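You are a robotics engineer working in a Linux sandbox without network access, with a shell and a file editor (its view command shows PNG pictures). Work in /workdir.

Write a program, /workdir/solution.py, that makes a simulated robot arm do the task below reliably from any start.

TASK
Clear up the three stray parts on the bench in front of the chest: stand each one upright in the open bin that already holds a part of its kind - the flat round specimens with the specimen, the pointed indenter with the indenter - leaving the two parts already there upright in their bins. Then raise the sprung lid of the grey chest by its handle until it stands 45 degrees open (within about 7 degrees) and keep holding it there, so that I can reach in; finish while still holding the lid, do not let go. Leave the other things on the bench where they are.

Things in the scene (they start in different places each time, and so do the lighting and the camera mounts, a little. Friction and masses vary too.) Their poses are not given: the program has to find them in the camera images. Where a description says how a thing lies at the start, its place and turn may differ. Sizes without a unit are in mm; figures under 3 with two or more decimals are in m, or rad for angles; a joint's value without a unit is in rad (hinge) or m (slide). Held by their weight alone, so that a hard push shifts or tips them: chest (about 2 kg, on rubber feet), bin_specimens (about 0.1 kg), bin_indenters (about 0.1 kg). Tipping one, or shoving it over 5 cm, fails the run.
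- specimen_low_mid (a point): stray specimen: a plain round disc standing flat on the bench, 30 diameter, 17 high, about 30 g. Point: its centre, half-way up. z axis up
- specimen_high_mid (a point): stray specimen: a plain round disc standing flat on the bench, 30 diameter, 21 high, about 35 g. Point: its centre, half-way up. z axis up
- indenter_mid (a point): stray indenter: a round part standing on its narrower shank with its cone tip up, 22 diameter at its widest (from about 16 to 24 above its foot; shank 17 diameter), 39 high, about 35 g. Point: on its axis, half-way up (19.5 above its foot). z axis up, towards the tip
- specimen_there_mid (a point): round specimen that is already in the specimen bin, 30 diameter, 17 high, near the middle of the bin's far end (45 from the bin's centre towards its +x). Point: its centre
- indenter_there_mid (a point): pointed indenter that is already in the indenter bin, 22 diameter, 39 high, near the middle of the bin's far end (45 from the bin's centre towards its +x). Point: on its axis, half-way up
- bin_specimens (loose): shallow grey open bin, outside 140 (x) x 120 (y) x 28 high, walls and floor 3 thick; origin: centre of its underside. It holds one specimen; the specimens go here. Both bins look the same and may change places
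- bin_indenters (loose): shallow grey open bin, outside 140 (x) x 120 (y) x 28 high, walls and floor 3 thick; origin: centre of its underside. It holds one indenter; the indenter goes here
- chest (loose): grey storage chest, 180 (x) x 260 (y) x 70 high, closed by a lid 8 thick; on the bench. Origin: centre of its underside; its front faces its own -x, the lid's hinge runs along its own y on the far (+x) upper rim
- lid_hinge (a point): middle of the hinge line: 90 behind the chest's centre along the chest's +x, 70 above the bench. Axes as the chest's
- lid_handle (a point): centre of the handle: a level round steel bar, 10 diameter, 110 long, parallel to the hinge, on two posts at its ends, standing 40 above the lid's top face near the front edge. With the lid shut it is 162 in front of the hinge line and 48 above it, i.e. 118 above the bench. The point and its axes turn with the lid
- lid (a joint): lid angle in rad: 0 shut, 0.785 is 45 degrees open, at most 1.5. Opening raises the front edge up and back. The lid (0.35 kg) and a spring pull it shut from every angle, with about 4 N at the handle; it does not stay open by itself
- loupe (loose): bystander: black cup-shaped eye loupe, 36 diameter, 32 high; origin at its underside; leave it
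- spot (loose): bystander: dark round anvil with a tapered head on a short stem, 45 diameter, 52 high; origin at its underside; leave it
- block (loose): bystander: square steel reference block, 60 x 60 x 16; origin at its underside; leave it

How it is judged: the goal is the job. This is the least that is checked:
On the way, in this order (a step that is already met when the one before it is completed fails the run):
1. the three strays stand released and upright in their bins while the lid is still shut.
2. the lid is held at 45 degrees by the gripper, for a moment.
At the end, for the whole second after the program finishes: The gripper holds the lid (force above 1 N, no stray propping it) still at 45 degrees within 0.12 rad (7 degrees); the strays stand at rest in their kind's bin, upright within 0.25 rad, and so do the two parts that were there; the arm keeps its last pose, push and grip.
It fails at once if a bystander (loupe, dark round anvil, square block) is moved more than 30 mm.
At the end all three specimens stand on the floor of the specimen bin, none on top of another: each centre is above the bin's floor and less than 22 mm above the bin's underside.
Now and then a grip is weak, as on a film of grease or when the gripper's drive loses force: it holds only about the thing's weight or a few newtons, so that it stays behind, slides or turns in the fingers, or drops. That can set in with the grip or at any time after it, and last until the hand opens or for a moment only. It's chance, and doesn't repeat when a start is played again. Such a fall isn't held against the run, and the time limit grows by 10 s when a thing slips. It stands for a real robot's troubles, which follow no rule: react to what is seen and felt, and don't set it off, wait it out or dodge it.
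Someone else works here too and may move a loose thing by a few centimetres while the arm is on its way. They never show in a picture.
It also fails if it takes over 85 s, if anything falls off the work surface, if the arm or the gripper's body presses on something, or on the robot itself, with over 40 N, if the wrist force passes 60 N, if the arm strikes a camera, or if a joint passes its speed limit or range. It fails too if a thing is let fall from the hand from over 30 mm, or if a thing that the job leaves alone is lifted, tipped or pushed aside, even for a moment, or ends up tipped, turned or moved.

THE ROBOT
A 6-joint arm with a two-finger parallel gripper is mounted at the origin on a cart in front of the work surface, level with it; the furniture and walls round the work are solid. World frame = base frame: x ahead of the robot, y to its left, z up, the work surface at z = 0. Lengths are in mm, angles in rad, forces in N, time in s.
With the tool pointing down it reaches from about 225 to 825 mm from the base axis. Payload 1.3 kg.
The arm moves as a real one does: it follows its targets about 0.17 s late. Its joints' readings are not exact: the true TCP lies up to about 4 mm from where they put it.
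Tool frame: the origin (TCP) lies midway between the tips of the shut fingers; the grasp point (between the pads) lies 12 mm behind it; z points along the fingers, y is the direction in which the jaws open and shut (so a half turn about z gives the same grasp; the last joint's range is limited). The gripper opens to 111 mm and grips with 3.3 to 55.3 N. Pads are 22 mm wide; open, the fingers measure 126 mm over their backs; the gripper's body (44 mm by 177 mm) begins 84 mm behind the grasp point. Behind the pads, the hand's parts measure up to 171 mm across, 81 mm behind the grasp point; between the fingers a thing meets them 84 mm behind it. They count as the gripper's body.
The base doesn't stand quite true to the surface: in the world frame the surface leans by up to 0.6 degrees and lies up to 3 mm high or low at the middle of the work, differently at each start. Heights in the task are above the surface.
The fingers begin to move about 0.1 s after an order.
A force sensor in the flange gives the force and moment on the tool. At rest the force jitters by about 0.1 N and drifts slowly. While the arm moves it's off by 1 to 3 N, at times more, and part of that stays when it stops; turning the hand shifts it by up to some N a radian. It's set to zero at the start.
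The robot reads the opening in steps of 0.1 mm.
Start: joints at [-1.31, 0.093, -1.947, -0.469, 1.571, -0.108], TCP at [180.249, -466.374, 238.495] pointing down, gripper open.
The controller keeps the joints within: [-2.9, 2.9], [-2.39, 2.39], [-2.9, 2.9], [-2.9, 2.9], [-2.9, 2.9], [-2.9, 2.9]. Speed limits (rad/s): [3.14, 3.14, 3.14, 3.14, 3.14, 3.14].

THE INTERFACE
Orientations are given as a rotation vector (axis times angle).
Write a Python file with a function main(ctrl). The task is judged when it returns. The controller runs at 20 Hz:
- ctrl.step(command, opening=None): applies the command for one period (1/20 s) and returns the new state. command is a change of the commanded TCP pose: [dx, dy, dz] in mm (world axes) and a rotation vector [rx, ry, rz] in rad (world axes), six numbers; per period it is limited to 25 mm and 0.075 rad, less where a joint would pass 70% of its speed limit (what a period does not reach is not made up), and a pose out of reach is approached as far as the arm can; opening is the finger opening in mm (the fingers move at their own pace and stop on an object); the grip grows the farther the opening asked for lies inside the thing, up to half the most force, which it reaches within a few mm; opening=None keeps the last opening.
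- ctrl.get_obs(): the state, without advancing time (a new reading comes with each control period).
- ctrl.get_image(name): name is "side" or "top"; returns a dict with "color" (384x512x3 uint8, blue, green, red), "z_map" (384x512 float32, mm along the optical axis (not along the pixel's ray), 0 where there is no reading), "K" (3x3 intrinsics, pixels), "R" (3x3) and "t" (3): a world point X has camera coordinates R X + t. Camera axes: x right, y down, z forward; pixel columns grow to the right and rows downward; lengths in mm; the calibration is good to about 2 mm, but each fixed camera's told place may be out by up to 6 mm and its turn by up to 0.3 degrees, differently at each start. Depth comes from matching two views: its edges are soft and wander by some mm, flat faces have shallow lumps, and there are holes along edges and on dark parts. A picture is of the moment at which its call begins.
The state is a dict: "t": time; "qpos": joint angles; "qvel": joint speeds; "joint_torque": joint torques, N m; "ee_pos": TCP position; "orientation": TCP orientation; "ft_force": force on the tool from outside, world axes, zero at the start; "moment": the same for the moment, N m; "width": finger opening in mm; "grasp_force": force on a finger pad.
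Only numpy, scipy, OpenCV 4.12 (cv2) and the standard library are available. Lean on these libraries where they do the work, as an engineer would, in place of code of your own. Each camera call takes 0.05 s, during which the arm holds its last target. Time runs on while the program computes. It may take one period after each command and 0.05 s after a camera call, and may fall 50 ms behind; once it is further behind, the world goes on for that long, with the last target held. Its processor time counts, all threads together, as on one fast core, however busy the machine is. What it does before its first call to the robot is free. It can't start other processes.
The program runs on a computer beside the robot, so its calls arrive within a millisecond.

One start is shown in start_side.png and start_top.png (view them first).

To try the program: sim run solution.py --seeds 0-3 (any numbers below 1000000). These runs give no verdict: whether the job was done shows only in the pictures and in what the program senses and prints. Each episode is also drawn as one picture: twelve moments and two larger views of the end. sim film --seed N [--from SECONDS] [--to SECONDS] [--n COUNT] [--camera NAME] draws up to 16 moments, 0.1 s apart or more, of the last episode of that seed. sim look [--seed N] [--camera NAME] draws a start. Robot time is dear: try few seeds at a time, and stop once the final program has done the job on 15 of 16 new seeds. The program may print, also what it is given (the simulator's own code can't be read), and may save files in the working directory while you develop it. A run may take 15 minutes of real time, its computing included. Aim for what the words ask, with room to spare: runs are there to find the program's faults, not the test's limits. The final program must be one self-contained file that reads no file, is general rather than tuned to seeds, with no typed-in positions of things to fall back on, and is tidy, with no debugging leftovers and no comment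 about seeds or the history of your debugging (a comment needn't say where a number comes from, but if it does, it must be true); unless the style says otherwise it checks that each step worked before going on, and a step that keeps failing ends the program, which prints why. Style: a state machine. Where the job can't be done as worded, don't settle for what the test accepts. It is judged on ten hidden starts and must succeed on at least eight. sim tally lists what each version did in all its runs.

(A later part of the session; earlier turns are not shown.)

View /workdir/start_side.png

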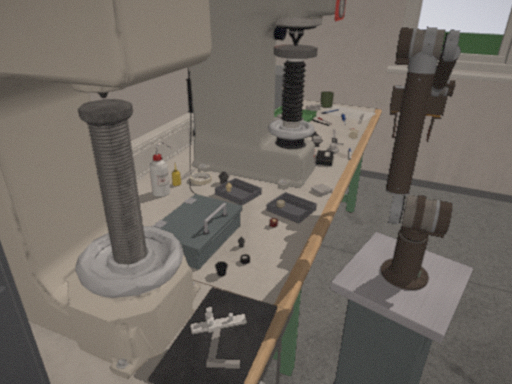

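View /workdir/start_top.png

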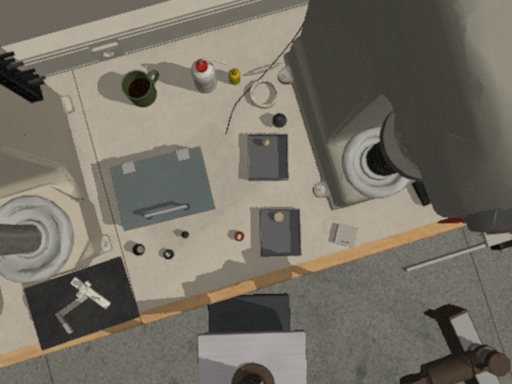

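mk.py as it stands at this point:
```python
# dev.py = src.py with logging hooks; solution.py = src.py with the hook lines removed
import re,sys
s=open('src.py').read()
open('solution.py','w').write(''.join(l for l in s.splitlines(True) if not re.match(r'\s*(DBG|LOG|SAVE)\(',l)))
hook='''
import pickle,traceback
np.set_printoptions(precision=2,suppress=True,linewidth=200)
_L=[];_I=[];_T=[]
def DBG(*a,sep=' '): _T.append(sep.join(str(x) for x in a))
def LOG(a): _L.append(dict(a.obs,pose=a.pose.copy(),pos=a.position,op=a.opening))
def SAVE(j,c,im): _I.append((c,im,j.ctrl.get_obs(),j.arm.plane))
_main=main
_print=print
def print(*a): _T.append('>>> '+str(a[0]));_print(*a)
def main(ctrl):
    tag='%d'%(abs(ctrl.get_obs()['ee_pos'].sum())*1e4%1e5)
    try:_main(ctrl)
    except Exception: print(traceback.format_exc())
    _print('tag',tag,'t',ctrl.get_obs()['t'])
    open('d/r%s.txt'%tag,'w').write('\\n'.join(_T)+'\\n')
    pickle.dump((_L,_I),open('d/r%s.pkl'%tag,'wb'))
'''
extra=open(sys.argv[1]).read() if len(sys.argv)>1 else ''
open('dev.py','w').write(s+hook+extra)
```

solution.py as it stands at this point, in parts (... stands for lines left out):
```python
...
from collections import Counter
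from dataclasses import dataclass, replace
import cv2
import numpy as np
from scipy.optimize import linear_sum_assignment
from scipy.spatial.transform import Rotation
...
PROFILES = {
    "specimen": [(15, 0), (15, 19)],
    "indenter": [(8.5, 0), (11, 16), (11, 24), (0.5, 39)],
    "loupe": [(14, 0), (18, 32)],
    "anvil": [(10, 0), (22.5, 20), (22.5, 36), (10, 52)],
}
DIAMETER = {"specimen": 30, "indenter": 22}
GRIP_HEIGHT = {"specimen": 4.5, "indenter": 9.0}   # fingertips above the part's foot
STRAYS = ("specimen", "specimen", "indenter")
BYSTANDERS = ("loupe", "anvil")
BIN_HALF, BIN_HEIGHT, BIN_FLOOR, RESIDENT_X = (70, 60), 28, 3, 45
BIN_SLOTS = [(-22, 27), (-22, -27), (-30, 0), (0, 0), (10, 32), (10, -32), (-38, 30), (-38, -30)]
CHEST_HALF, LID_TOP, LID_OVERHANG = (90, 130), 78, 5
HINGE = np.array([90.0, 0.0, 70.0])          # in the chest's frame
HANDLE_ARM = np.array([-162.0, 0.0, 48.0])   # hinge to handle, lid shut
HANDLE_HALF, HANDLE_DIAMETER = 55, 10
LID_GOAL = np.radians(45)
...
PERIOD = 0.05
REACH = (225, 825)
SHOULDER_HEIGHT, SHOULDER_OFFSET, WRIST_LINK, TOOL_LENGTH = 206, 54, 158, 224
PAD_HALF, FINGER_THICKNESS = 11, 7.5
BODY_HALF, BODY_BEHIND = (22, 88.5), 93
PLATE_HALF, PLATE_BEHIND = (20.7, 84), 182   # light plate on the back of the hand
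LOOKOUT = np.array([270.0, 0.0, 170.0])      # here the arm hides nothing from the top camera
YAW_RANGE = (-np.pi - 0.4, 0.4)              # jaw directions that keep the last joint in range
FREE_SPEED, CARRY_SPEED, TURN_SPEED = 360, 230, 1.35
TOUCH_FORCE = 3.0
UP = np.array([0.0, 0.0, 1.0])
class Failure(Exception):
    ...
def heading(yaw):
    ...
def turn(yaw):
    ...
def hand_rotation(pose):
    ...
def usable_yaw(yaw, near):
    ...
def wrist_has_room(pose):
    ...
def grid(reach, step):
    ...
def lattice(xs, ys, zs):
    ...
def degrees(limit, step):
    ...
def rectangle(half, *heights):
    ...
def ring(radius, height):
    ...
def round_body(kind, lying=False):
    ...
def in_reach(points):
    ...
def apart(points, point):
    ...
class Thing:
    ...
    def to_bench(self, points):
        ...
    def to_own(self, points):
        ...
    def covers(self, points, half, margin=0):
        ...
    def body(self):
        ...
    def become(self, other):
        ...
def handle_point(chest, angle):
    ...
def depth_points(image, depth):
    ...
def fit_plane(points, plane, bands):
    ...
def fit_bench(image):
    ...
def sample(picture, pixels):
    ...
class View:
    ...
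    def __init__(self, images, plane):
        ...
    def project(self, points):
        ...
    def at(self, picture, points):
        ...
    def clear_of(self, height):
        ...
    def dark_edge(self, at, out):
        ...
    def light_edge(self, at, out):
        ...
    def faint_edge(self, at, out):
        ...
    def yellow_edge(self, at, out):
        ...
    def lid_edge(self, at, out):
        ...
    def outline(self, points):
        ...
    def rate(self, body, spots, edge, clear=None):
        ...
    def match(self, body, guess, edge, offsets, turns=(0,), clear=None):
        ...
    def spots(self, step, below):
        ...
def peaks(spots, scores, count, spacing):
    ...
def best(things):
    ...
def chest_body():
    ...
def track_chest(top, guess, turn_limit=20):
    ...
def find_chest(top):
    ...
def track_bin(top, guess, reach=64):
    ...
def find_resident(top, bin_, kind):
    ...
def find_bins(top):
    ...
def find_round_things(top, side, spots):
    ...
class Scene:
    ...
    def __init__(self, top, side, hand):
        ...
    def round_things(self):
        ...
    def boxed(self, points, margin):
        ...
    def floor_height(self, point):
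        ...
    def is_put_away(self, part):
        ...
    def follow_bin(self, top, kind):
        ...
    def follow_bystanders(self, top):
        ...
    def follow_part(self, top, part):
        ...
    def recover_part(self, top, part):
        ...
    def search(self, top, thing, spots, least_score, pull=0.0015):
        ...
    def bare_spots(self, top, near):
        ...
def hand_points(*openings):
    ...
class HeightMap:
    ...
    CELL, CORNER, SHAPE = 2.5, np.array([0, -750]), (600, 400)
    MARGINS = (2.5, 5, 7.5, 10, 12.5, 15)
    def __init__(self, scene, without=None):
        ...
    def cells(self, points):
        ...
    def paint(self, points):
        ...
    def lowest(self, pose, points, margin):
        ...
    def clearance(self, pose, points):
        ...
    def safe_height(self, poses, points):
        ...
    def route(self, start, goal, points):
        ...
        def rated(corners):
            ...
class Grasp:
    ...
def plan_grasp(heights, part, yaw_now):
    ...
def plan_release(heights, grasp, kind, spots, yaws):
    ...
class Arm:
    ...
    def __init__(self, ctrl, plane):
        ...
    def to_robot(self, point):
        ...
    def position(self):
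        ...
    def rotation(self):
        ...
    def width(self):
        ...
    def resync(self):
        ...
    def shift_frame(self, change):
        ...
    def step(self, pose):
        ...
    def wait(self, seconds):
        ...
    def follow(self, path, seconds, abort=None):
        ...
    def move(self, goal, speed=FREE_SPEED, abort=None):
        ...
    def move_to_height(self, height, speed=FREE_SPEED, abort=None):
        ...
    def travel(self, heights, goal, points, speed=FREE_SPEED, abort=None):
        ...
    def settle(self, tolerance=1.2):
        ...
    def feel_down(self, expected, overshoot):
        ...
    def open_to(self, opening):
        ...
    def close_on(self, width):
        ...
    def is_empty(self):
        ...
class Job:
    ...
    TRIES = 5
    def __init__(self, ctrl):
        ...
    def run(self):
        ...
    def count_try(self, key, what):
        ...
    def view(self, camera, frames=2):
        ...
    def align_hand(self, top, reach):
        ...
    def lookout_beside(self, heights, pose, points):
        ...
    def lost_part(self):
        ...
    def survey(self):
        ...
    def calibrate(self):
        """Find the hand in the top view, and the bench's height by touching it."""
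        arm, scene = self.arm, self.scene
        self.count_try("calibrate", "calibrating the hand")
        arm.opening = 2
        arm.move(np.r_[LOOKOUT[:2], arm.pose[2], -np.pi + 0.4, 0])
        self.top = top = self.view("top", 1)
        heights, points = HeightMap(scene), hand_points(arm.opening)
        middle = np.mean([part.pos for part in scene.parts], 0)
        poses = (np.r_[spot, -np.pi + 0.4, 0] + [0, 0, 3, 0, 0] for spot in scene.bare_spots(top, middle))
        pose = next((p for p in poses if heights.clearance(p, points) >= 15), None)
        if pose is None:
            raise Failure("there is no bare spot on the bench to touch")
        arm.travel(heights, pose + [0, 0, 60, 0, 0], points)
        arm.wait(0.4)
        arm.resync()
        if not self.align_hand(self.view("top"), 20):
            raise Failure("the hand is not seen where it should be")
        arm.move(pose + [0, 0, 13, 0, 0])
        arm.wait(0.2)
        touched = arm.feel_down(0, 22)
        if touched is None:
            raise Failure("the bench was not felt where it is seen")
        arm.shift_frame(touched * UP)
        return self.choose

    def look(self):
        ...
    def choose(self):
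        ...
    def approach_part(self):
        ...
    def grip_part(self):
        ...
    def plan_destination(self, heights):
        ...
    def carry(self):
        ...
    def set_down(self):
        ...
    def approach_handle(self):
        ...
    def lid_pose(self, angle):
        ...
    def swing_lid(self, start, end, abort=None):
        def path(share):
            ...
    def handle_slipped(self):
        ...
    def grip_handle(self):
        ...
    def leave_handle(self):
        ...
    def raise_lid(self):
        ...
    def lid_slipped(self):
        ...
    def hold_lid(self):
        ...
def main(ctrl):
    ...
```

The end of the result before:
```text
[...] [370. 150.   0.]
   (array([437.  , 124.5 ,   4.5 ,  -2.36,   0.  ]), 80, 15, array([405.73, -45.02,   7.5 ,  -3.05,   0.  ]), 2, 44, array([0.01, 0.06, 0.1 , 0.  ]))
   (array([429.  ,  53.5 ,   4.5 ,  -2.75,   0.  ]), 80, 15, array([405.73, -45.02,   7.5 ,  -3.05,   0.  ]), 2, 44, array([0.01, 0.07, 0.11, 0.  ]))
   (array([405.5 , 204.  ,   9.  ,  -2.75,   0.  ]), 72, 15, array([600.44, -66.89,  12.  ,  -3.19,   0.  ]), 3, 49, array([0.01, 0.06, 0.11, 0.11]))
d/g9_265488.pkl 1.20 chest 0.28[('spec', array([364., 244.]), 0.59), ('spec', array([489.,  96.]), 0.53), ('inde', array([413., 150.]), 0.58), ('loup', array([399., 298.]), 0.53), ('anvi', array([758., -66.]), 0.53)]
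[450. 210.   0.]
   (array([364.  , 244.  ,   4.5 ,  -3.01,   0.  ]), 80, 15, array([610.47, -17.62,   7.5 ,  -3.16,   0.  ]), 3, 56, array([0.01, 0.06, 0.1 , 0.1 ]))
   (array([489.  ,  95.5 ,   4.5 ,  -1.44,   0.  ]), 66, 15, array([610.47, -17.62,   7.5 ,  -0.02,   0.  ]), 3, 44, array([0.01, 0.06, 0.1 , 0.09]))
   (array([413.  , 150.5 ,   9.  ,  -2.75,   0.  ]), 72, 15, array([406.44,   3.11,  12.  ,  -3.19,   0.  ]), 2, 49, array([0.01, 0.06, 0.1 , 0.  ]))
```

```bash
cd /workdir; python3 - <<'E'
s=open('src.py').read()
a=s.index('        self.count_try("calibrate"'); b=s.index("        pose = next((p for p")
s=s[:a]+'''        yaw = -2.0      # across the forearm, so that both ends of the plate show
        arm.opening = 2
        arm.move(np.r_[LOOKOUT[:2], arm.pose[2], yaw, 0])
        heights, points = HeightMap(scene), hand_points(arm.opening)
        middle = np.mean([part.pos for part in scene.parts], 0)
        poses = (np.r_[spot, yaw, 0] for spot in scene.bare_spots(self.top, middle))
'''+s[b:]
open('src.py','w').write(s)
E
python3 mk.py; cat > r.sh <<'E'
sim run dev.py --seeds $1 > out.txt; cat out.txt
if [ -n "$2" ]; then for t in $(grep -o 'tag [0-9]*' out.txt | cut -d' ' -f2); do echo "== $t"; cat d/r$t.txt; done; fi
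E
sh r.sh 0 v
```

```text
seed 0: ran (48.15 s, 2.45 s of it while the program computed)
  peaks (forces smoothed over 0.04 s; joint_speed as a share of its limit): {'wrist_N': 15.72, 'joint_speed': 0.46}
  printed:
    Done: the parts are in their bins and the lid is held at 45 degrees.
    tag 74182 t 46.8
seed 0 drawn, picture: /workdir/pics/film_18_0.png
1 run
== 74182
STATE survey 0.0
Thing(kind='chest', pos=array([581.99, 249.34,   0.  ]), yaw=np.float64(-0.10471975511965978), lying=False, score=0.10888340324163437)
('specimen', Thing(kind='bin', pos=array([451., -78.,   0.]), yaw=np.float64(0.05235987755982989), lying=False, score=0.9761583805084229))
('indenter', Thing(kind='bin', pos=array([656., -50.,   0.]), yaw=np.float64(-0.12217304763960307), lying=False, score=0.979602575302124))
Thing(kind='specimen', pos=array([361.5, 310. ,   0. ]), yaw=0.0, lying=False, score=0.6005551218986511)
Thing(kind='specimen', pos=array([442.,  41.,   0.]), yaw=0.0, lying=False, score=0.5539534687995911)
Thing(kind='indenter', pos=array([432., 100.,   0.]), yaw=0.0, lying=False, score=0.5548455119132996)
Thing(kind='loupe', pos=array([435. , 299.5,   0. ]), yaw=0.0, lying=False, score=0.46576574444770813)
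Thing(kind='anvil', pos=array([780.5, -46. ,   0. ]), yaw=0.0, lying=False, score=0.4955226480960846)
Thing(kind='specimen', pos=array([493.94, -69.64,   3.  ]), yaw=0.0, lying=False, score=0.8365448117256165)
Thing(kind='indenter', pos=array([701.66, -57.48,   3.  ]), yaw=0.0, lying=False, score=0.9625131487846375)
STATE calibrate 1.11
plate [-4.25 -1.75  0.  ] 0.39634814858436584
touch -2.3723706597764664 [400. 170.   0.  -2.   0.]
STATE choose 6.61
STATE approach_part 6.61
plate [1.   0.75 0.  ] 0.41907262802124023
search loupe [435.  299.5   0. ] [(array([435. , 299.5,   0. ]), 0.46, 0.0)]
search anvil [780.5 -46.    0. ] [(array([780.5, -46. ,   0. ]), 0.49, 0.0)]
search specimen [442.  41.   0.] [(array([442.,  41.,   0.]), 0.55, 0.0), (array([442. ,  40.5,   0. ]), 0.33, np.float64(-0.09))]
[442.    41.     4.5   -2.23   0.  ] 80
side 0.38138747215270996 0.42688843607902527
STATE grip_part 8.96
grip 29.400000000000002 27.647688388824463 [ 0.86 -0.54 -0.25]
STATE carry 11.06
release [427.62 -52.19   7.5   -3.09   0.  ]
Thing(kind='bin', pos=array([451., -77.,   0.]), yaw=np.float64(0.05235987755982989), lying=False, score=0.9775822758674622)
release [427.62 -51.19   7.5   -3.09   0.  ]
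STATE set_down 12.87
set 7.24109262106533 7.5 29.400000000000002
STATE look 15.02
search loupe [435.  299.5   0. ] [(array([435. , 299.5,   0. ]), 0.47, 0.0)]
search anvil [780.5 -46.    0. ] [(array([780.5, -46. ,   0. ]), 0.49, 0.0)]
search specimen [361.5 310.    0. ] [(array([361.5, 310. ,   0. ]), 0.6, 0.0), (array([362. , 309.5,   0. ]), 0.45, np.float64(-1.31))]
search indenter [432. 100.   0.] [(array([432. , 100.5,   0. ]), 0.55, 0.0), (array([431. , 105.5,   0. ]), 0.33, np.float64(1.66))]
search specimen [427.62 -52.19   3.  ] [(array([429.6, -51.2,   3. ]), 0.45, 0.0), (array([431.1, -51.2,   3. ]), 0.27, np.float64(-3.05))]
STATE choose 16.25
STATE approach_part 16.25
plate [ 0.   -0.75  0.  ] 0.19165058434009552
search loupe [435.  299.5   0. ] [(array([435. , 299.5,   0. ]), 0.47, 0.0)]
search anvil [780.5 -46.    0. ] [(array([781. , -45.5,   0. ]), 0.49, 0.0)]
search indenter [432.  100.5   0. ] [(array([432. , 100.5,   0. ]), 0.55, 0.0), (array([431. , 105.5,   0. ]), 0.33, np.float64(1.66))]
[432.   100.5    9.    -3.14   0.  ] 72
side 0.4597431421279907 0.34745803475379944
STATE grip_part 18.52
grip 20.3 27.64969783835113 [ 0.85 -0.37 -0.25]
STATE carry 20.62
release [637.45 -20.52  12.    -3.26   0.  ]
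Thing(kind='bin', pos=array([656., -50.,   0.]), yaw=np.float64(-0.10471975511965978), lying=False, score=0.9729604721069336)
release [636.94 -20.85  12.    -3.25   0.  ]
STATE set_down 23.04
set 13.012855495033964 12.000000000000002 20.3
STATE look 25.14
search loupe [435.  299.5   0. ] [(array([435. , 299.5,   0. ]), 0.47, 0.0)]
search anvil [781.  -45.5   0. ] [(array([780.5, -46. ,   0. ]), 0.5, 0.0)]
search specimen [361.5 310.    0. ] [(array([361.5, 310. ,   0. ]), 0.6, 0.0), (array([362. , 309.5,   0. ]), 0.45, np.float64(-1.31))]
search specimen [429.62 -51.19   3.  ] [(array([429.6, -51.2,   3. ]), 0.45, 0.0), (array([431.1, -51.2,   3. ]), 0.27, np.float64(-3.05))]
search indenter [637.45 -20.52   3.  ] [(array([638. , -19.5,   3. ]), 0.48, 0.0), (array([641.5, -16.5,   3. ]), 0.29, np.float64(0.96))]
STATE choose 27.18
STATE approach_part 27.18
plate [ 0.   -0.75  0.  ] 0.39731869101524353
search loupe [435.  299.5   0. ] [(array([435. , 299.5,   0. ]), 0.42, 0.0)]
search anvil [780.5 -46.    0. ] [(array([780.5, -46. ,   0. ]), 0.5, 0.0)]
search specimen [361.5 310.    0. ] [(array([361.5, 311. ,   0. ]), 0.54, 0.0), (array([361., 310.,   0.]), 0.44, np.float64(-1.48))]
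[361.5  311.     4.5   -2.62   0.  ] 80
side 0.40930262207984924 0.36130866408348083
STATE grip_part 29.8
grip 29.2 27.64798726544541 [ 0.92 -0.44 -0.24]
STATE carry 31.85
release [ 430.44 -106.11    7.5    -3.09    0.  ]
Thing(kind='bin', pos=array([452., -75.,   0.]), yaw=np.float64(0.06981317007977318), lying=False, score=0.8441123962402344)
release [ 431.94 -103.47    7.5    -3.07    0.  ]
STATE set_down 35.48
set 7.749177293748845 7.500000000000001 29.2
STATE look 37.62
search loupe [435.  299.5   0. ] [(array([435. , 299.5,   0. ]), 0.47, 0.0)]
search anvil [780.5 -46.    0. ] [(array([780.5, -46. ,   0. ]), 0.5, 0.0)]
search specimen [429.62 -50.19   3.  ] [(array([429.6, -51.2,   3. ]), 0.45, 0.0), (array([431.1, -51.2,   3. ]), 0.27, np.float64(-3.05))]
search indenter [637.95 -19.52   3.  ] [(array([638. , -19.5,   3. ]), 0.49, 0.0), (array([641. , -15.5,   3. ]), 0.29, np.float64(1.13))]
search specimen [ 430.44 -105.11    3.  ] [(array([ 433.4, -102.1,    3. ]), 0.5, 0.0), (array([ 434.4, -101.6,    3. ]), 0.3, np.float64(-2.53))]
STATE choose 38.95
STATE approach_handle 38.95
plate [-0.5  1.   0. ] 0.3607144355773926
Thing(kind='chest', pos=array([581.97, 249.48,   0.  ]), yaw=np.float64(-0.10471975511965978), lying=False, score=0.10791844874620438)
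Thing(kind='chest', pos=array([581.47, 249.98,   0.  ]), yaw=np.float64(-0.11344640137963143), lying=False, score=0.10451450943946838)
STATE grip_handle 40.85
STATE raise_lid 43.05
STATE hold_lid 45.85
lid 45.37810012601748 366 27.650941014289856 9.3
>>> Done: the parts are in their bins and the lid is held at 45 degrees.
```

View /workdir/pics/film_18_0.png

```bash
cd /workdir; cat > lg.py <<'E'
import pickle,sys,numpy as np
np.set_printoptions(precision=1,suppress=True,linewidth=200)
L,I=pickle.load(open('d/r%s.pkl'%sys.argv[1],'rb'))
k=int(sys.argv[4]) if len(sys.argv)>4 else 1
for l in [l for l in L if float(sys.argv[2])<=l['t']<=float(sys.argv[3])][::k]: print('%.2f'%l['t'],l['pos'],l['pos']-l['pose'][:3],l['ft_force'],'w %.1f op %.0f g %.1f'%(l['width'],l['op'],l['grasp_force']))
E
python3 lg.py 74182 42 47 2; python3 lg.py 74182 13.2 15.2 2
```

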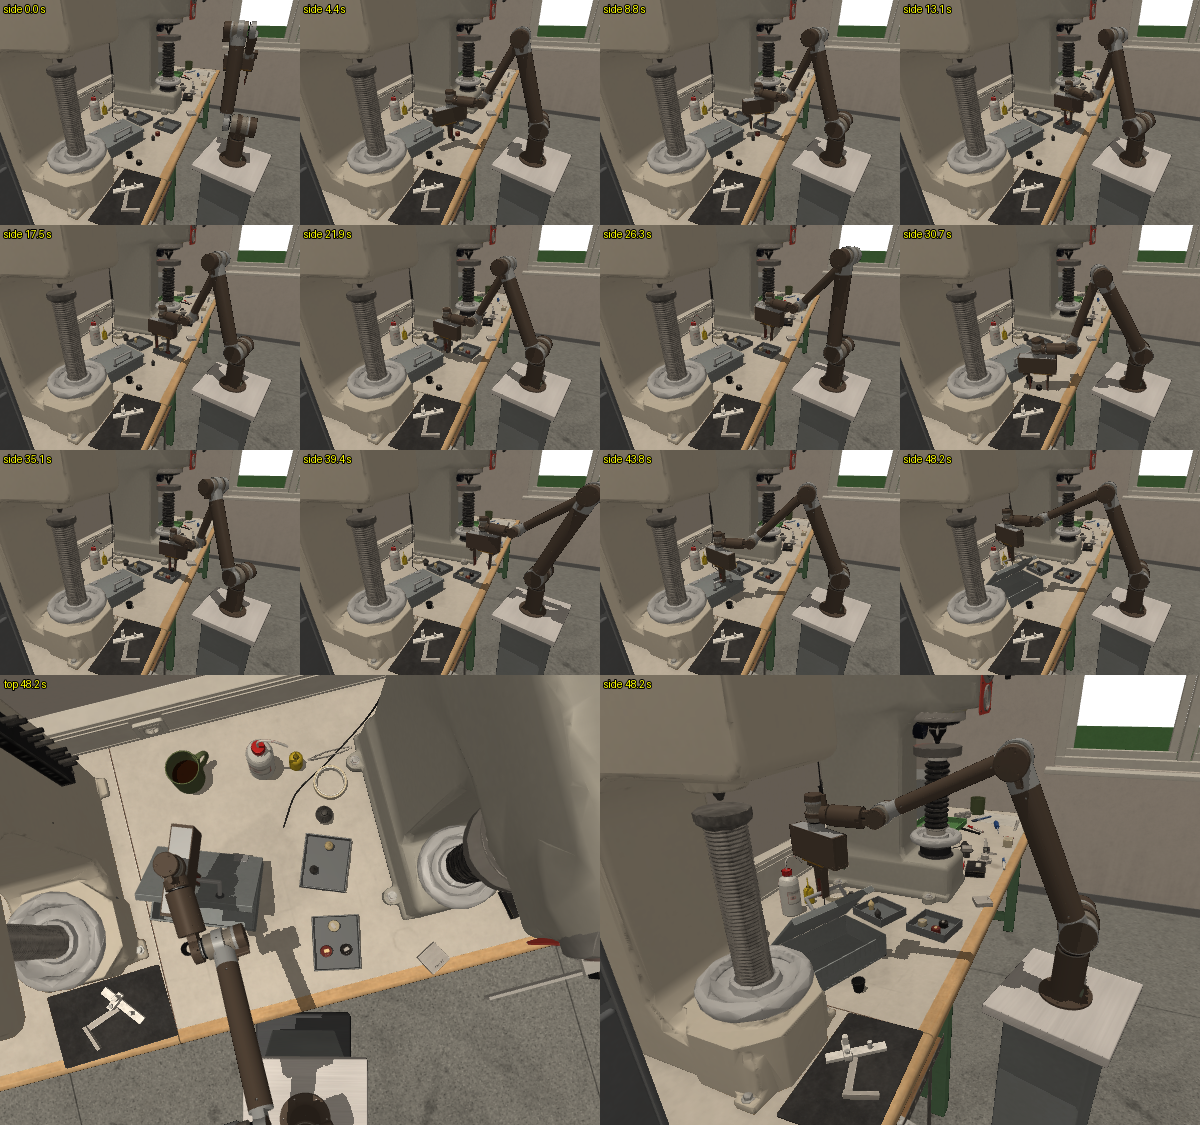

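```text
42.00 [510.9 257.8 101.9] [ 1.  -0.3 -0.1] [ 2.5 -0.8  0.4] w 70.2 op 30 g 0.0
42.10 [510.8 257.8 101.8] [ 0.9 -0.4 -0.2] [ 2.5 -1.   0. ] w 55.0 op 30 g 0.0
42.20 [510.8 257.8 101.8] [ 0.9 -0.4 -0.2] [ 2.3 -0.7 -0.2] w 39.2 op 30 g 0.0
42.30 [510.8 257.8 101.8] [ 0.9 -0.4 -0.2] [ 2.5 -1.1 -0.1] w 31.1 op 30 g 0.0
42.40 [510.8 257.7 101.8] [ 0.9 -0.4 -0.2] [ 2.4 -0.9  0.2] w 30.1 op 24 g 0.0
42.50 [510.8 257.8 101.8] [ 0.9 -0.4 -0.2] [ 2.4 -1.1 -0.2] w 25.6 op 18 g 0.0
42.60 [510.8 257.7 101.8] [ 0.9 -0.4 -0.2] [ 2.4 -1.3  0. ] w 19.8 op 12 g 0.0
42.70 [510.8 257.7 101.7] [ 0.8 -0.4 -0.3] [ 2.6 -1.   0.2] w 13.8 op 6 g 0.0
42.80 [511.3 257.6 102. ] [ 1.4 -0.5 -0. ] [ 6.1  0.6 -2.4] w 9.2 op 0 g 27.7
42.90 [511.3 257.6 101.9] [ 1.4 -0.5 -0.1] [ 4.8  0.5 -1.8] w 9.2 op 0 g 27.6
43.00 [511.4 257.6 101.9] [ 1.4 -0.5 -0.1] [ 4.6 -0.  -1.4] w 9.2 op 0 g 27.6
43.10 [511.4 257.6 101.9] [ 1.4 -0.5 -0.2] [ 4.9 -0.2 -1.6] w 9.2 op 0 g 27.6
43.20 [511.4 257.6 101.9] [ 1.1 -0.4 -1.1] [ 4.5  0.4 -1.8] w 9.2 op 0 g 27.6
43.30 [511.4 257.7 101.9] [ 0.6 -0.4 -2.9] [ 4.7 -0.  -1.3] w 9.2 op 0 g 27.7
43.40 [511.3 257.6 101.9] [-0.4 -0.3 -5.5] [ 8.   1.2 -2. ] w 9.2 op 0 g 27.7
43.50 [511.2 257.6 102. ] [-1.5 -0.2 -8.7] [ 8.9  2.1 -3. ] w 9.2 op 0 g 27.7
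43.60 [511.2 257.6 102.2] [ -3.   -0.1 -12.5] [ 8.3  1.9 -3.9] w 9.2 op 0 g 27.7
43.70 [511.5 257.5 103.6] [ -4.5   0.  -15.5] [ 9.2  2.3 -5.4] w 9.2 op 0 g 27.6
43.80 [512.4 257.3 106.7] [ -5.6   0.1 -17.3] [ 9.   2.1 -5.9] w 9.2 op 0 g 27.6
43.90 [513.6 257.2 110.2] [ -7.    0.3 -19. ] [ 8.7  2.1 -6.8] w 9.2 op 0 g 27.6
44.00 [514.9 257.  114.1] [ -8.5   0.4 -20.6] [ 8.2  1.6 -7.5] w 9.2 op 0 g 27.6
44.10 [516.4 256.8 118.1] [-10.3   0.6 -22.3] [ 7.2  1.6 -7.3] w 9.2 op 0 g 27.7
44.20 [518.2 256.6 122.7] [-12.    0.7 -23.4] [ 5.8  1.1 -7.3] w 9.2 op 0 g 27.7
44.30 [521.8 256.2 130.4] [-12.3   0.8 -21.5] [ 2.5 -0.7 -7. ] w 9.2 op 0 g 27.7
44.40 [526.8 255.6 139.9] [-11.4   0.7 -17.6] [-1.3 -2.1 -4.4] w 9.3 op 0 g 27.7
44.50 [532.2 255.1 148.8] [-10.5   0.7 -14.3] [-2.9 -2.7 -2.8] w 9.3 op 0 g 27.6
44.60 [537.4 254.5 156.5] [ -9.9   0.7 -11.9] [-4.1 -3.7 -1.4] w 9.3 op 0 g 27.6
44.70 [541.7 254.1 162.3] [-10.4   0.7 -11.1] [-5.4 -3.3 -1.5] w 9.3 op 0 g 27.6
44.80 [546.4 253.5 168.1] [-10.6   0.8 -10. ] [-5.8 -3.5 -0.8] w 9.3 op 0 g 27.6
44.90 [551.9 252.9 174.4] [-10.    0.7  -8.1] [-2.4 -2.  -2.2] w 9.3 op 0 g 27.6
45.00 [557.4 252.2 180.3] [-9.2  0.6 -6.1] [ 3.5 -0.3 -8.9] w 9.2 op 0 g 27.6
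45.10 [562.9 251.6 185.5] [-8.3  0.5 -4.4] [ 2.3 -0.7 -8.5] w 9.2 op 0 g 27.7
45.20 [567.9 251.1 189.8] [-7.5  0.5 -3.2] [-0.8 -2.4 -4.8] w 9.3 op 0 g 27.6
45.30 [573.1 250.6 193.9] [-6.3  0.4 -1.8] [-4.4 -2.9 -1.1] w 9.3 op 0 g 27.7
45.40 [577.7 250.1 197.2] [-5.2  0.3 -0.7] [-4.3 -3.4 -0. ] w 9.3 op 0 g 27.7
45.50 [581.6 249.7 200. ] [-4.3  0.2  0.3] [-4.5 -3.8 -0.3] w 9.3 op 0 g 27.7
45.60 [584.9 249.3 202.2] [-3.3  0.1  1.2] [-4.8 -3.1  0. ] w 9.3 op 0 g 27.7
45.70 [587.7 249.  204. ] [-2.2 -0.   2.1] [-4.4 -3.2 -0. ] w 9.3 op 0 g 27.7
45.80 [589.8 248.8 205.3] [-0.9 -0.2  2.9] [-4.3 -3.5  0. ] w 9.3 op 0 g 27.7
45.90 [591.2 248.6 206.1] [ 0.4 -0.3  3.6] [-4.1 -3.1 -0.1] w 9.3 op 0 g 27.7
46.00 [591.7 248.6 206.4] [ 0.9 -0.3  3.9] [-4.5 -3.  -0.1] w 9.3 op 0 g 27.7
46.10 [592.2 248.5 206.8] [ 1.4 -0.4  4.3] [-4.4 -3.1  0.1] w 9.3 op 0 g 27.7
46.20 [592.2 248.5 206.8] [ 1.4 -0.4  4.3] [-4.1 -3.3  0. ] w 9.3 op 0 g 27.7
46.30 [592.3 248.5 206.8] [ 1.5 -0.4  4.3] [-4.1 -3.1 -0.2] w 9.3 op 0 g 27.7
46.40 [592.3 248.5 206.8] [ 1.5 -0.4  4.3] [-4.1 -3.   0.1] w 9.3 op 0 g 27.7
46.65 [592.3 248.5 206.8] [ 1.5 -0.4  4.3] [-4.3 -3.3  0.3] w 9.3 op 0 g 27.7
46.75 [592.3 248.5 206.8] [ 1.5 -0.4  4.3] [-4.  -3.1 -0.2] w 9.3 op 0 g 27.7
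13.22 [430.9 -51.2  41.7] [ 3.2 -0.  18.4] [ 1.6 -0.8  0.5] w 29.4 op 0 g 27.6
13.32 [429.9 -50.7  32.3] [ 2.2  0.5 11.9] [ 1.7 -1.  -0.5] w 29.4 op 0 g 27.6
13.42 [429.7 -50.9  26. ] [2.  0.2 7.8] [ 1.6 -0.  -0.3] w 29.4 op 0 g 27.6
13.52 [429.4 -51.1  21.7] [1.8 0.1 5.7] [ 1.3  0.2 -0. ] w 29.4 op 0 g 27.6
13.62 [429.1 -51.1  18.4] [1.5 0.1 4.6] [ 1.5 -0.4 -0.5] w 29.4 op 0 g 27.6
13.72 [428.9 -51.2  15.6] [1.3 0.  4. ] [ 1.4 -0.3 -0.4] w 29.4 op 0 g 27.6
13.82 [428.8 -51.2  13.1] [ 1.1 -0.   3.1] [ 1.6 -0.8 -0.2] w 29.4 op 0 g 27.6
13.92 [428.6 -51.2  11. ] [ 1. -0.  2.] [ 1.  -0.6 -0.3] w 29.4 op 0 g 27.6
14.02 [428.6 -51.2   9.6] [ 1.  -0.   1.6] [ 1.4 -0.4  0. ] w 29.4 op 0 g 27.6
14.12 [428.6 -51.2   8.5] [ 1.  -0.   1.5] [ 1.7 -0.8  0. ] w 29.4 op 0 g 27.6
14.22 [428.6 -51.2   7.4] [ 1.  -0.   1.4] [ 1.4 -0.6 -0.1] w 29.4 op 0 g 27.6
14.32 [429.3 -51.4   7.2] [ 1.7 -0.3  2.2] [-0.4  0.1  5.2] w 29.4 op 0 g 27.6
14.42 [429.8 -51.6   7.2] [ 2.2 -0.4 -0.3] [-0.6  0.4  7.3] w 29.4 op 46 g 27.6
14.52 [429.1 -51.3   6.2] [ 1.5 -0.2 -1.3] [ 2.1 -0.2  0.1] w 32.8 op 46 g 0.0
14.62 [428.6 -51.4   6.1] [ 0.9 -0.2 -1.4] [ 2.  -0.9  0.3] w 43.6 op 46 g 0.0
14.72 [427.8 -51.4   5.7] [ 0.2 -0.2 -8.9] [ 1.8 -0.8  0.5] w 45.7 op 46 g 0.0
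14.82 [425.8 -51.    7.8] [ -1.9   0.2 -22.3] [ 1.4 -0.4 -1. ] w 46.0 op 46 g 0.0
14.92 [424.1 -50.5  17.8] [ -3.6   0.7 -27.7] [ 1.3 -1.1 -1.7] w 46.0 op 46 g 0.0
15.02 [424.6 -50.7  31.9] [ -3.    0.5 -20.7] [ 1.  -1.2 -0.9] w 46.0 op 46 g 0.0
15.12 [425.  -50.7  42.9] [  3.4  -1.5 -14.2] [ 1.8 -0.4  0.1] w 46.0 op 46 g 0.0
```

```bash
cd /workdir; cat > sm.py <<'E'
import re,sys
for t in re.findall(r'tag (\d+)',open('out.txt').read()):
    print('==',t)
    import numpy as np
    for l in open('d/r%s.txt'%t):
        l=l.rstrip().replace('np.float64','').replace('array','')
        l=re.sub(r'(\d\.\d\d)\d+',r'\1',l); l=re.sub(' +',' ',l)
        if l.startswith('search'):
            n=[float(x) for x in re.findall(r'-?\d+\.?\d*',l)]
            if np.hypot(n[0]-n[3],n[1]-n[4])<4.5 and n[6]>.36 and (len(n)<12 or n[11]<n[6]-.07): continue
        if l.startswith(('Thing','(','release','[')) and len(sys.argv)<2: continue
        print(l,end=' | ' if not l.startswith(('STATE look','>>>','search')) else '\n')
    print()
E
sh r.sh 1-6; python3 sm.py; sim tally
```

```text
seed 1: ran (54.32 s, 3.12 s of it while the program computed)
  peaks (forces smoothed over 0.04 s; joint_speed as a share of its limit): {'wrist_N': 11.84, 'joint_speed': 0.46}
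  printed:
    The specimen slipped out of the fingers; looking for it.
    Done: the parts are in their bins and the lid is held at 44 degrees.
    tag 30570 t 52.9167
seed 2: ran (51.33 s, 2.73 s of it while the program computed)
  peaks (forces smoothed over 0.04 s; joint_speed as a share of its limit): {'wrist_N': 15.38, 'joint_speed': 0.43}; upsets: ['specimen_low was moved 19 mm at 4.4 s']
  printed:
    Done: the parts are in their bins and the lid is held at 45 degrees.
    tag 69881 t 49.9833
seed 3: ran (51.29 s, 2.69 s of it while the program computed)
  peaks (forces smoothed over 0.04 s; joint_speed as a share of its limit): {'wrist_N': 13.38, 'joint_speed': 0.41}; upsets: ['specimen_low was moved 25 mm at 3.6 s']
  printed:
    Done: the parts are in their bins and the lid is held at 46 degrees.
    tag 50038 t 49.9167
seed 4: ran (48.21 s, 2.46 s of it while the program computed)
  peaks (forces smoothed over 0.04 s; joint_speed as a share of its limit): {'wrist_N': 19.53, 'joint_speed': 0.43}
  printed:
    Done: the parts are in their bins and the lid is held at 44 degrees.
    tag 11662 t 46.9083
seed 5: ran (51.13 s, 2.68 s of it while the program computed)
  peaks (forces smoothed over 0.04 s; joint_speed as a share of its limit): {'wrist_N': 18.07, 'joint_speed': 0.41}
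  printed:
    Done: the parts are in their bins and the lid is held at 45 degrees.
    tag 67329 t 49.7833
seed 6: ran (57.5 s, 3.25 s of it while the program computed)
  peaks (forces smoothed over 0.04 s; joint_speed as a share of its limit): {'wrist_N': 10.42, 'joint_speed': 0.42}
  printed:
    The specimen slipped out of the fingers; looking for it.
    Done: the parts are in their bins and the lid is held at 45 degrees.
    tag 28266 t 56.15
seed 1 drawn, picture: /workdir/pics/film_24_1.png
seed 2 drawn, picture: /workdir/pics/film_24_2.png
seed 3 drawn, picture: /workdir/pics/film_24_3.png
seed 4 drawn, picture: /workdir/pics/film_24_4.png
seed 5 drawn, picture: /workdir/pics/film_24_5.png
seed 6 drawn, picture: /workdir/pics/film_24_6.png
6 run
== 30570
STATE survey 0.0 | STATE calibrate 1.28 | plate [ 4. -7.25 0. ] 0.43 | touch 1.20 [420. 150. 0. -2. 0.] | STATE choose 6.38 | STATE approach_part 6.38 | plate [ 0. -0.5 0. ] 0.43 | side 0.34 0.42 | STATE grip_part 8.63 | resync [ 1.41 -0.86 -0.03] 0.00 | grip 20.5 27.64 [-0.45 -0.86 -0.8 ] | STATE carry 11.13 | STATE set_down 13.26 | set 11.22 12.0 20.5 | STATE look 15.56
STATE choose 17.44 | STATE approach_part 17.44 | plate [1. 0.75 0. ] 0.45 | side 0.45 0.43 | STATE grip_part 19.9 | grip 29.8 3.61 [-0.09 -0.11 -0.08] | STATE carry 21.85 | >>> The specimen slipped out of the fingers; looking for it.
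STATE look 22.46
STATE choose 24.09 | STATE approach_part 24.09 | plate [-0.25 0. 0. ] 0.45 | side 0.47 0.45 | STATE grip_part 26.53 | grip 29.8 3.57 [-0.09 -0.11 -0.08] | STATE carry 28.48 | STATE set_down 30.68 | set 11.79 7.50 29.30 | STATE look 32.48
STATE choose 33.71 | STATE approach_part 33.71 | plate [ 0.5 -0.25 0. ] 0.38 | search loupe [444. 325. 0.] [(([465. , 306.5, 0. ]), 0.07, 0.0)]
side 0.42 0.41 | STATE grip_part 36.51 | grip 29.2 27.64 [-0.1 -0.01 -0.08] | STATE carry 38.51 | STATE set_down 41.73 | set 9.64 7.50 29.2 | STATE look 43.68
STATE choose 45.02 | STATE approach_handle 45.02 | plate [-0.5 0. 0. ] 0.32 | STATE grip_handle 47.22 | STATE raise_lid 49.17 | STATE hold_lid 51.97 | lid 44.23 303 27.64 9.3 | >>> Done: the parts are in their bins and the lid is held at 44 degrees.

== 69881
STATE survey 0.0 | STATE calibrate 1.17 | plate [-4.5 -2. 0. ] 0.38 | touch -10.30 [350. 170. 0. -2. 0.] | STATE choose 7.42 | STATE approach_part 7.42 | plate [-0.5 -0.75 0. ] 0.26 | side 0.46 0.38 | STATE grip_part 10.79 | grip 29.40 27.64 [ 0.96 0.26 -0.13] | STATE carry 12.89 | STATE set_down 14.62 | set 13.15 7.5 29.2 | STATE look 16.37
search specimen [435.5 332.5 0. ] [(([451.5, 324.5, 0. ]), 0.54, 0.0), (([451.5, 323. , 0. ]), 0.47, (-1.48))]
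search specimen [ 402.94 -120.85 3. ] [(([ 409.4, -115.3, 3. ]), 0.34, 0.0), (([ 408.4, -124.8, 3. ]), 0.26, (-1.66))]
STATE choose 17.64 | STATE approach_part 17.64 | plate [-0.25 2.25 0. ] 0.35 | side 0.32 0.30 | STATE grip_part 20.33 | grip 20.5 27.64 [ 0.99 -0.09 -0.13] | STATE carry 22.53 | STATE set_down 25.71 | set 12.74 12.0 20.5 | STATE look 27.91
search specimen [ 409.44 -115.35 3. ] [(([ 409.4, -115.3, 3. ]), 0.34, 0.0), (([ 408.4, -124.8, 3. ]), 0.25, (-1.66))]
search indenter [582.44 -66.19 3. ] [(([583.9, -61.2, 3. ]), 0.44, 0.0), (([583.4, -68.7, 3. ]), 0.36, (-1.83))]
STATE choose 29.75 | STATE approach_part 29.75 | plate [ 1. -0.25 0. ] 0.49 | side 0.41 0.35 | STATE grip_part 32.49 | grip 29.2 27.64 [ 1. -0.02 -0.13] | STATE carry 34.54 | STATE set_down 38.87 | set 8.79 7.5 29.2 | STATE look 40.92
search specimen [ 409.44 -115.35 3. ] [(([ 409.4, -115.3, 3. ]), 0.34, 0.0), (([ 408.4, -124.8, 3. ]), 0.26, (-1.66))]
search indenter [583.94 -61.19 3. ] [(([583.9, -61.2, 3. ]), 0.43, 0.0), (([583.9, -69.2, 3. ]), 0.36, (-1.66))]
search specimen [ 397.3 -174.55 3. ] [(([ 403.3, -169.6, 3. ]), 0.46, 0.0), (([ 403.3, -168.1, 3. ]), 0.28, (-1.66))]
STATE choose 42.33 | STATE approach_handle 42.33 | plate [0.75 0.75 0. ] 0.34 | STATE grip_handle 43.93 | STATE raise_lid 46.23 | STATE hold_lid 49.03 | lid 44.55 422 27.65 9.3 | >>> Done: the parts are in their bins and the lid is held at 45 degrees.

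== 50038
STATE survey 0.0 | STATE calibrate 1.17 | plate [0.5 3.5 0. ] 0.47 | touch -1.28 [430. 150. 0. -2. 0.] | STATE choose 6.62 | STATE approach_part 6.62 | plate [-0.75 0. 0. ] 0.33 | side 0.39 0.41 | STATE grip_part 9.07 | grip 29.40 27.64 [ 0.64 0.74 -0.12] | STATE carry 11.22 | STATE set_down 13.5 | set 6.38 7.5 29.40 | STATE look 15.7
search specimen [369.5 201.5 0. ] [(([357., 223., 0.]), 0.59, 0.0), (([356.5, 223. , 0. ]), 0.43, (-0.96))]
STATE choose 17.02 | STATE approach_part 17.02 | plate [2. 0.5 0. ] 0.43 | search loupe [369.5 321. 0. ] [(([370., 379., 0.]), 0.24, 0.0)]
side 0.37 0.38 | STATE grip_part 19.73 | grip 29.2 27.64 [ 0.74 0.79 -0.13] | STATE carry 21.82 | STATE set_down 25.36 | set 6.31 7.5 29.2 | STATE look 27.56
STATE choose 29.0 | STATE approach_part 29.0 | plate [0.25 0.25 0. ] 0.43 | search loupe [369.5 321. 0. ] [(([353.5, 298.5, 0. ]), 0.11, 0.0)]
side 0.32 0.34 | STATE grip_part 31.9 | grip 20.3 27.65 [ 0.78 0.84 -0.12] | STATE carry 34.0 | STATE set_down 37.52 | set 12.03 12.00 20.3 | STATE look 39.77
search indenter [636. -9. 3.] [(([638.5, -5. , 3. ]), 0.58, 0.0), (([638.5, -4.5, 3. ]), 0.29, (-0.26))]
STATE choose 41.77 | STATE approach_handle 41.77 | plate [-0.5 -1.25 0. ] 0.31 | STATE grip_handle 43.62 | resync [ 0.69 1.06 -0.01] 0.00 | STATE raise_lid 46.17 | STATE hold_lid 48.97 | lid 45.57 404 27.64 9.3 | >>> Done: the parts are in their bins and the lid is held at 46 degrees.

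== 11662
STATE survey 0.0 | STATE calibrate 1.15 | plate [ 3.75 -2.25 0. ] 0.41 | touch 2.67 [370. 170. 0. -2. 0.] | STATE choose 6.15 | STATE approach_part 6.15 | plate [ 1. -0.75 0. ] 0.44 | side 0.39 0.36 | STATE grip_part 8.6 | grip 20.3 27.65 [ 0.61 0.46 -0.26] | STATE carry 10.65 | STATE set_down 12.83 | set 13.02 12.0 20.3 | STATE look 14.83
STATE choose 16.52 | STATE approach_part 16.52 | plate [0.25 1.5 0. ] 0.28 | side 0.36 0.37 | STATE grip_part 19.13 | grip 29.40 27.64 [ 0.62 0.74 -0.26] | STATE carry 21.18 | STATE set_down 23.57 | set 6.81 7.50 29.40 | STATE look 25.77
STATE choose 27.05 | STATE approach_part 27.05 | plate [ 0.25 -1. 0. ] 0.38 | search loupe [407.5 357.5 0. ] [(([366.5, 392.5, 0. ]), 0.25, 0.0)]
side 0.30 0.29 | STATE grip_part 29.85 | grip 29.2 27.64 [ 0.62 0.73 -0.27] | STATE carry 31.95 | STATE set_down 35.43 | set 6.63 7.50 29.2 | STATE look 37.63
STATE choose 39.01 | STATE approach_handle 39.01 | plate [-1.25 1.25 0. ] 0.36 | STATE grip_handle 40.91 | STATE raise_lid 43.16 | STATE hold_lid 45.96 | lid 44.47 456 27.64 9.3 | >>> Done: the parts are in their bins and the lid is held at 44 degrees.

== 67329
STATE survey 0.0 | STATE calibrate 1.29 | plate [1. 0. 0.] 0.34 | touch 3.77 [460. 180. 0. -2. 0.] | STATE choose 6.49 | STATE approach_part 6.49 | plate [-0.5 -1.25 0. ] 0.44 | side 0.45 0.41 | STATE grip_part 8.85 | grip 29.2 27.64 [ 0.67 -0.52 -0.15] | STATE carry 10.95 | STATE set_down 13.25 | set 8.55 7.5 29.2 | STATE look 15.35
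STATE choose 17.19 | STATE approach_part 17.19 | plate [0.25 0.75 0. ] 0.36 | search loupe [417.5 299.5 0. ] [(([414.5, 274.5, 0. ]), 0.18, 0.0)]
side 0.42 0.47 | STATE grip_part 19.95 | grip 29.30 27.64 [ 0.73 -0.1 -0.14] | STATE carry 22.0 | STATE set_down 25.23 | set 8.64 7.50 29.30 | STATE look 27.32
STATE choose 29.17 | STATE approach_part 29.17 | plate [-0.25 -0.25 0. ] 0.38 | side 0.41 0.45 | STATE grip_part 32.42 | grip 20.40 27.64 [ 0.56 -0.19 -0.21] | STATE carry 34.52 | STATE set_down 38.45 | set 10.94 12.0 20.40 | STATE look 40.7
STATE choose 41.98 | STATE approach_handle 41.98 | plate [0.25 0.25 0. ] 0.38 | STATE grip_handle 43.93 | STATE raise_lid 46.03 | STATE hold_lid 48.83 | lid 44.76 367 27.65 9.3 | >>> Done: the parts are in their bins and the lid is held at 45 degrees.

== 28266
STATE survey 0.0 | STATE calibrate 1.27 | plate [0.75 0.75 0. ] 0.33 | touch -0.86 [440. 90. 0. -2. 0.] | STATE choose 6.52 | STATE approach_part 6.52 | plate [ 0.75 -1. 0. ] 0.15 | side 0.34 0.39 | STATE grip_part 9.07 | grip 20.3 27.64 [ 1.15 -0.31 -0.14] | STATE carry 11.28 | STATE set_down 13.37 | set 11.55 12.0 20.3 | STATE look 15.52
STATE choose 16.79 | STATE approach_part 16.79 | plate [-1. -0.5 0. ] 0.23 | side 0.50 0.46 | STATE grip_part 19.24 | grip 29.40 27.64 [ 1.15 -0.81 -0.13] | STATE carry 21.39 | STATE set_down 23.47 | set 7.37 7.50 29.40 | STATE look 25.62
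STATE choose 27.61 | STATE approach_part 27.61 | plate [0.75 1.5 0. ] 0.38 | side 0.46 0.41 | STATE grip_part 30.46 | grip 29.90 0.58 [ 1.12 -0.71 -0.15] | STATE carry 32.76 | >>> The specimen slipped out of the fingers; looking for it.
STATE look 33.42
STATE choose 34.95 | STATE approach_part 34.95 | plate [-0.25 0.5 0. ] 0.38 | side 0.46 0.42 | STATE grip_part 37.2 | resync [ 1.28 -0.82 -0.05] 0.00 | grip 29.8 2.87 [-0.09 -0.55 -0.63] | STATE carry 39.65 | STATE set_down 43.07 | set 4.47 7.50 29.30 | STATE look 45.62
search specimen [622.46 -73.92 3. ] [(([622. , -72.9, 3. ]), 0.36, 0.0), (([620. , -72.4, 3. ]), 0.22, (-2.71))]
STATE choose 47.8 | STATE approach_handle 47.8 | plate [ 0.75 -1.25 0. ] 0.30 | plate [-0.25 0.5 0. ] 0.30 | STATE grip_handle 50.4 | STATE raise_lid 52.4 | STATE hold_lid 55.2 | lid 44.92 392 27.65 9.3 | >>> Done: the parts are in their bins and the lid is held at 45 degrees.

version 1, grab.py: 4 runs, on seeds 0-3; peak wrist force 0 N, highest fall 0 mm, largest shift of a thing to be left alone 0 mm
version 2, probe.py: 1 runs, on seeds 0; peak wrist force 25 N, highest fall 0 mm, largest shift of a thing to be left alone 0 mm
version 3, grab.py: 12 runs, on seeds 4-15; peak wrist force 2 N, highest fall 0 mm, largest shift of a thing to be left alone 0 mm
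version 4, dev.py: 7 runs, on seeds 0-6; peak wrist force 20 N, highest fall 0 mm, largest shift of a thing to be left alone 0 mm
The program as it stands hasn't run.
```

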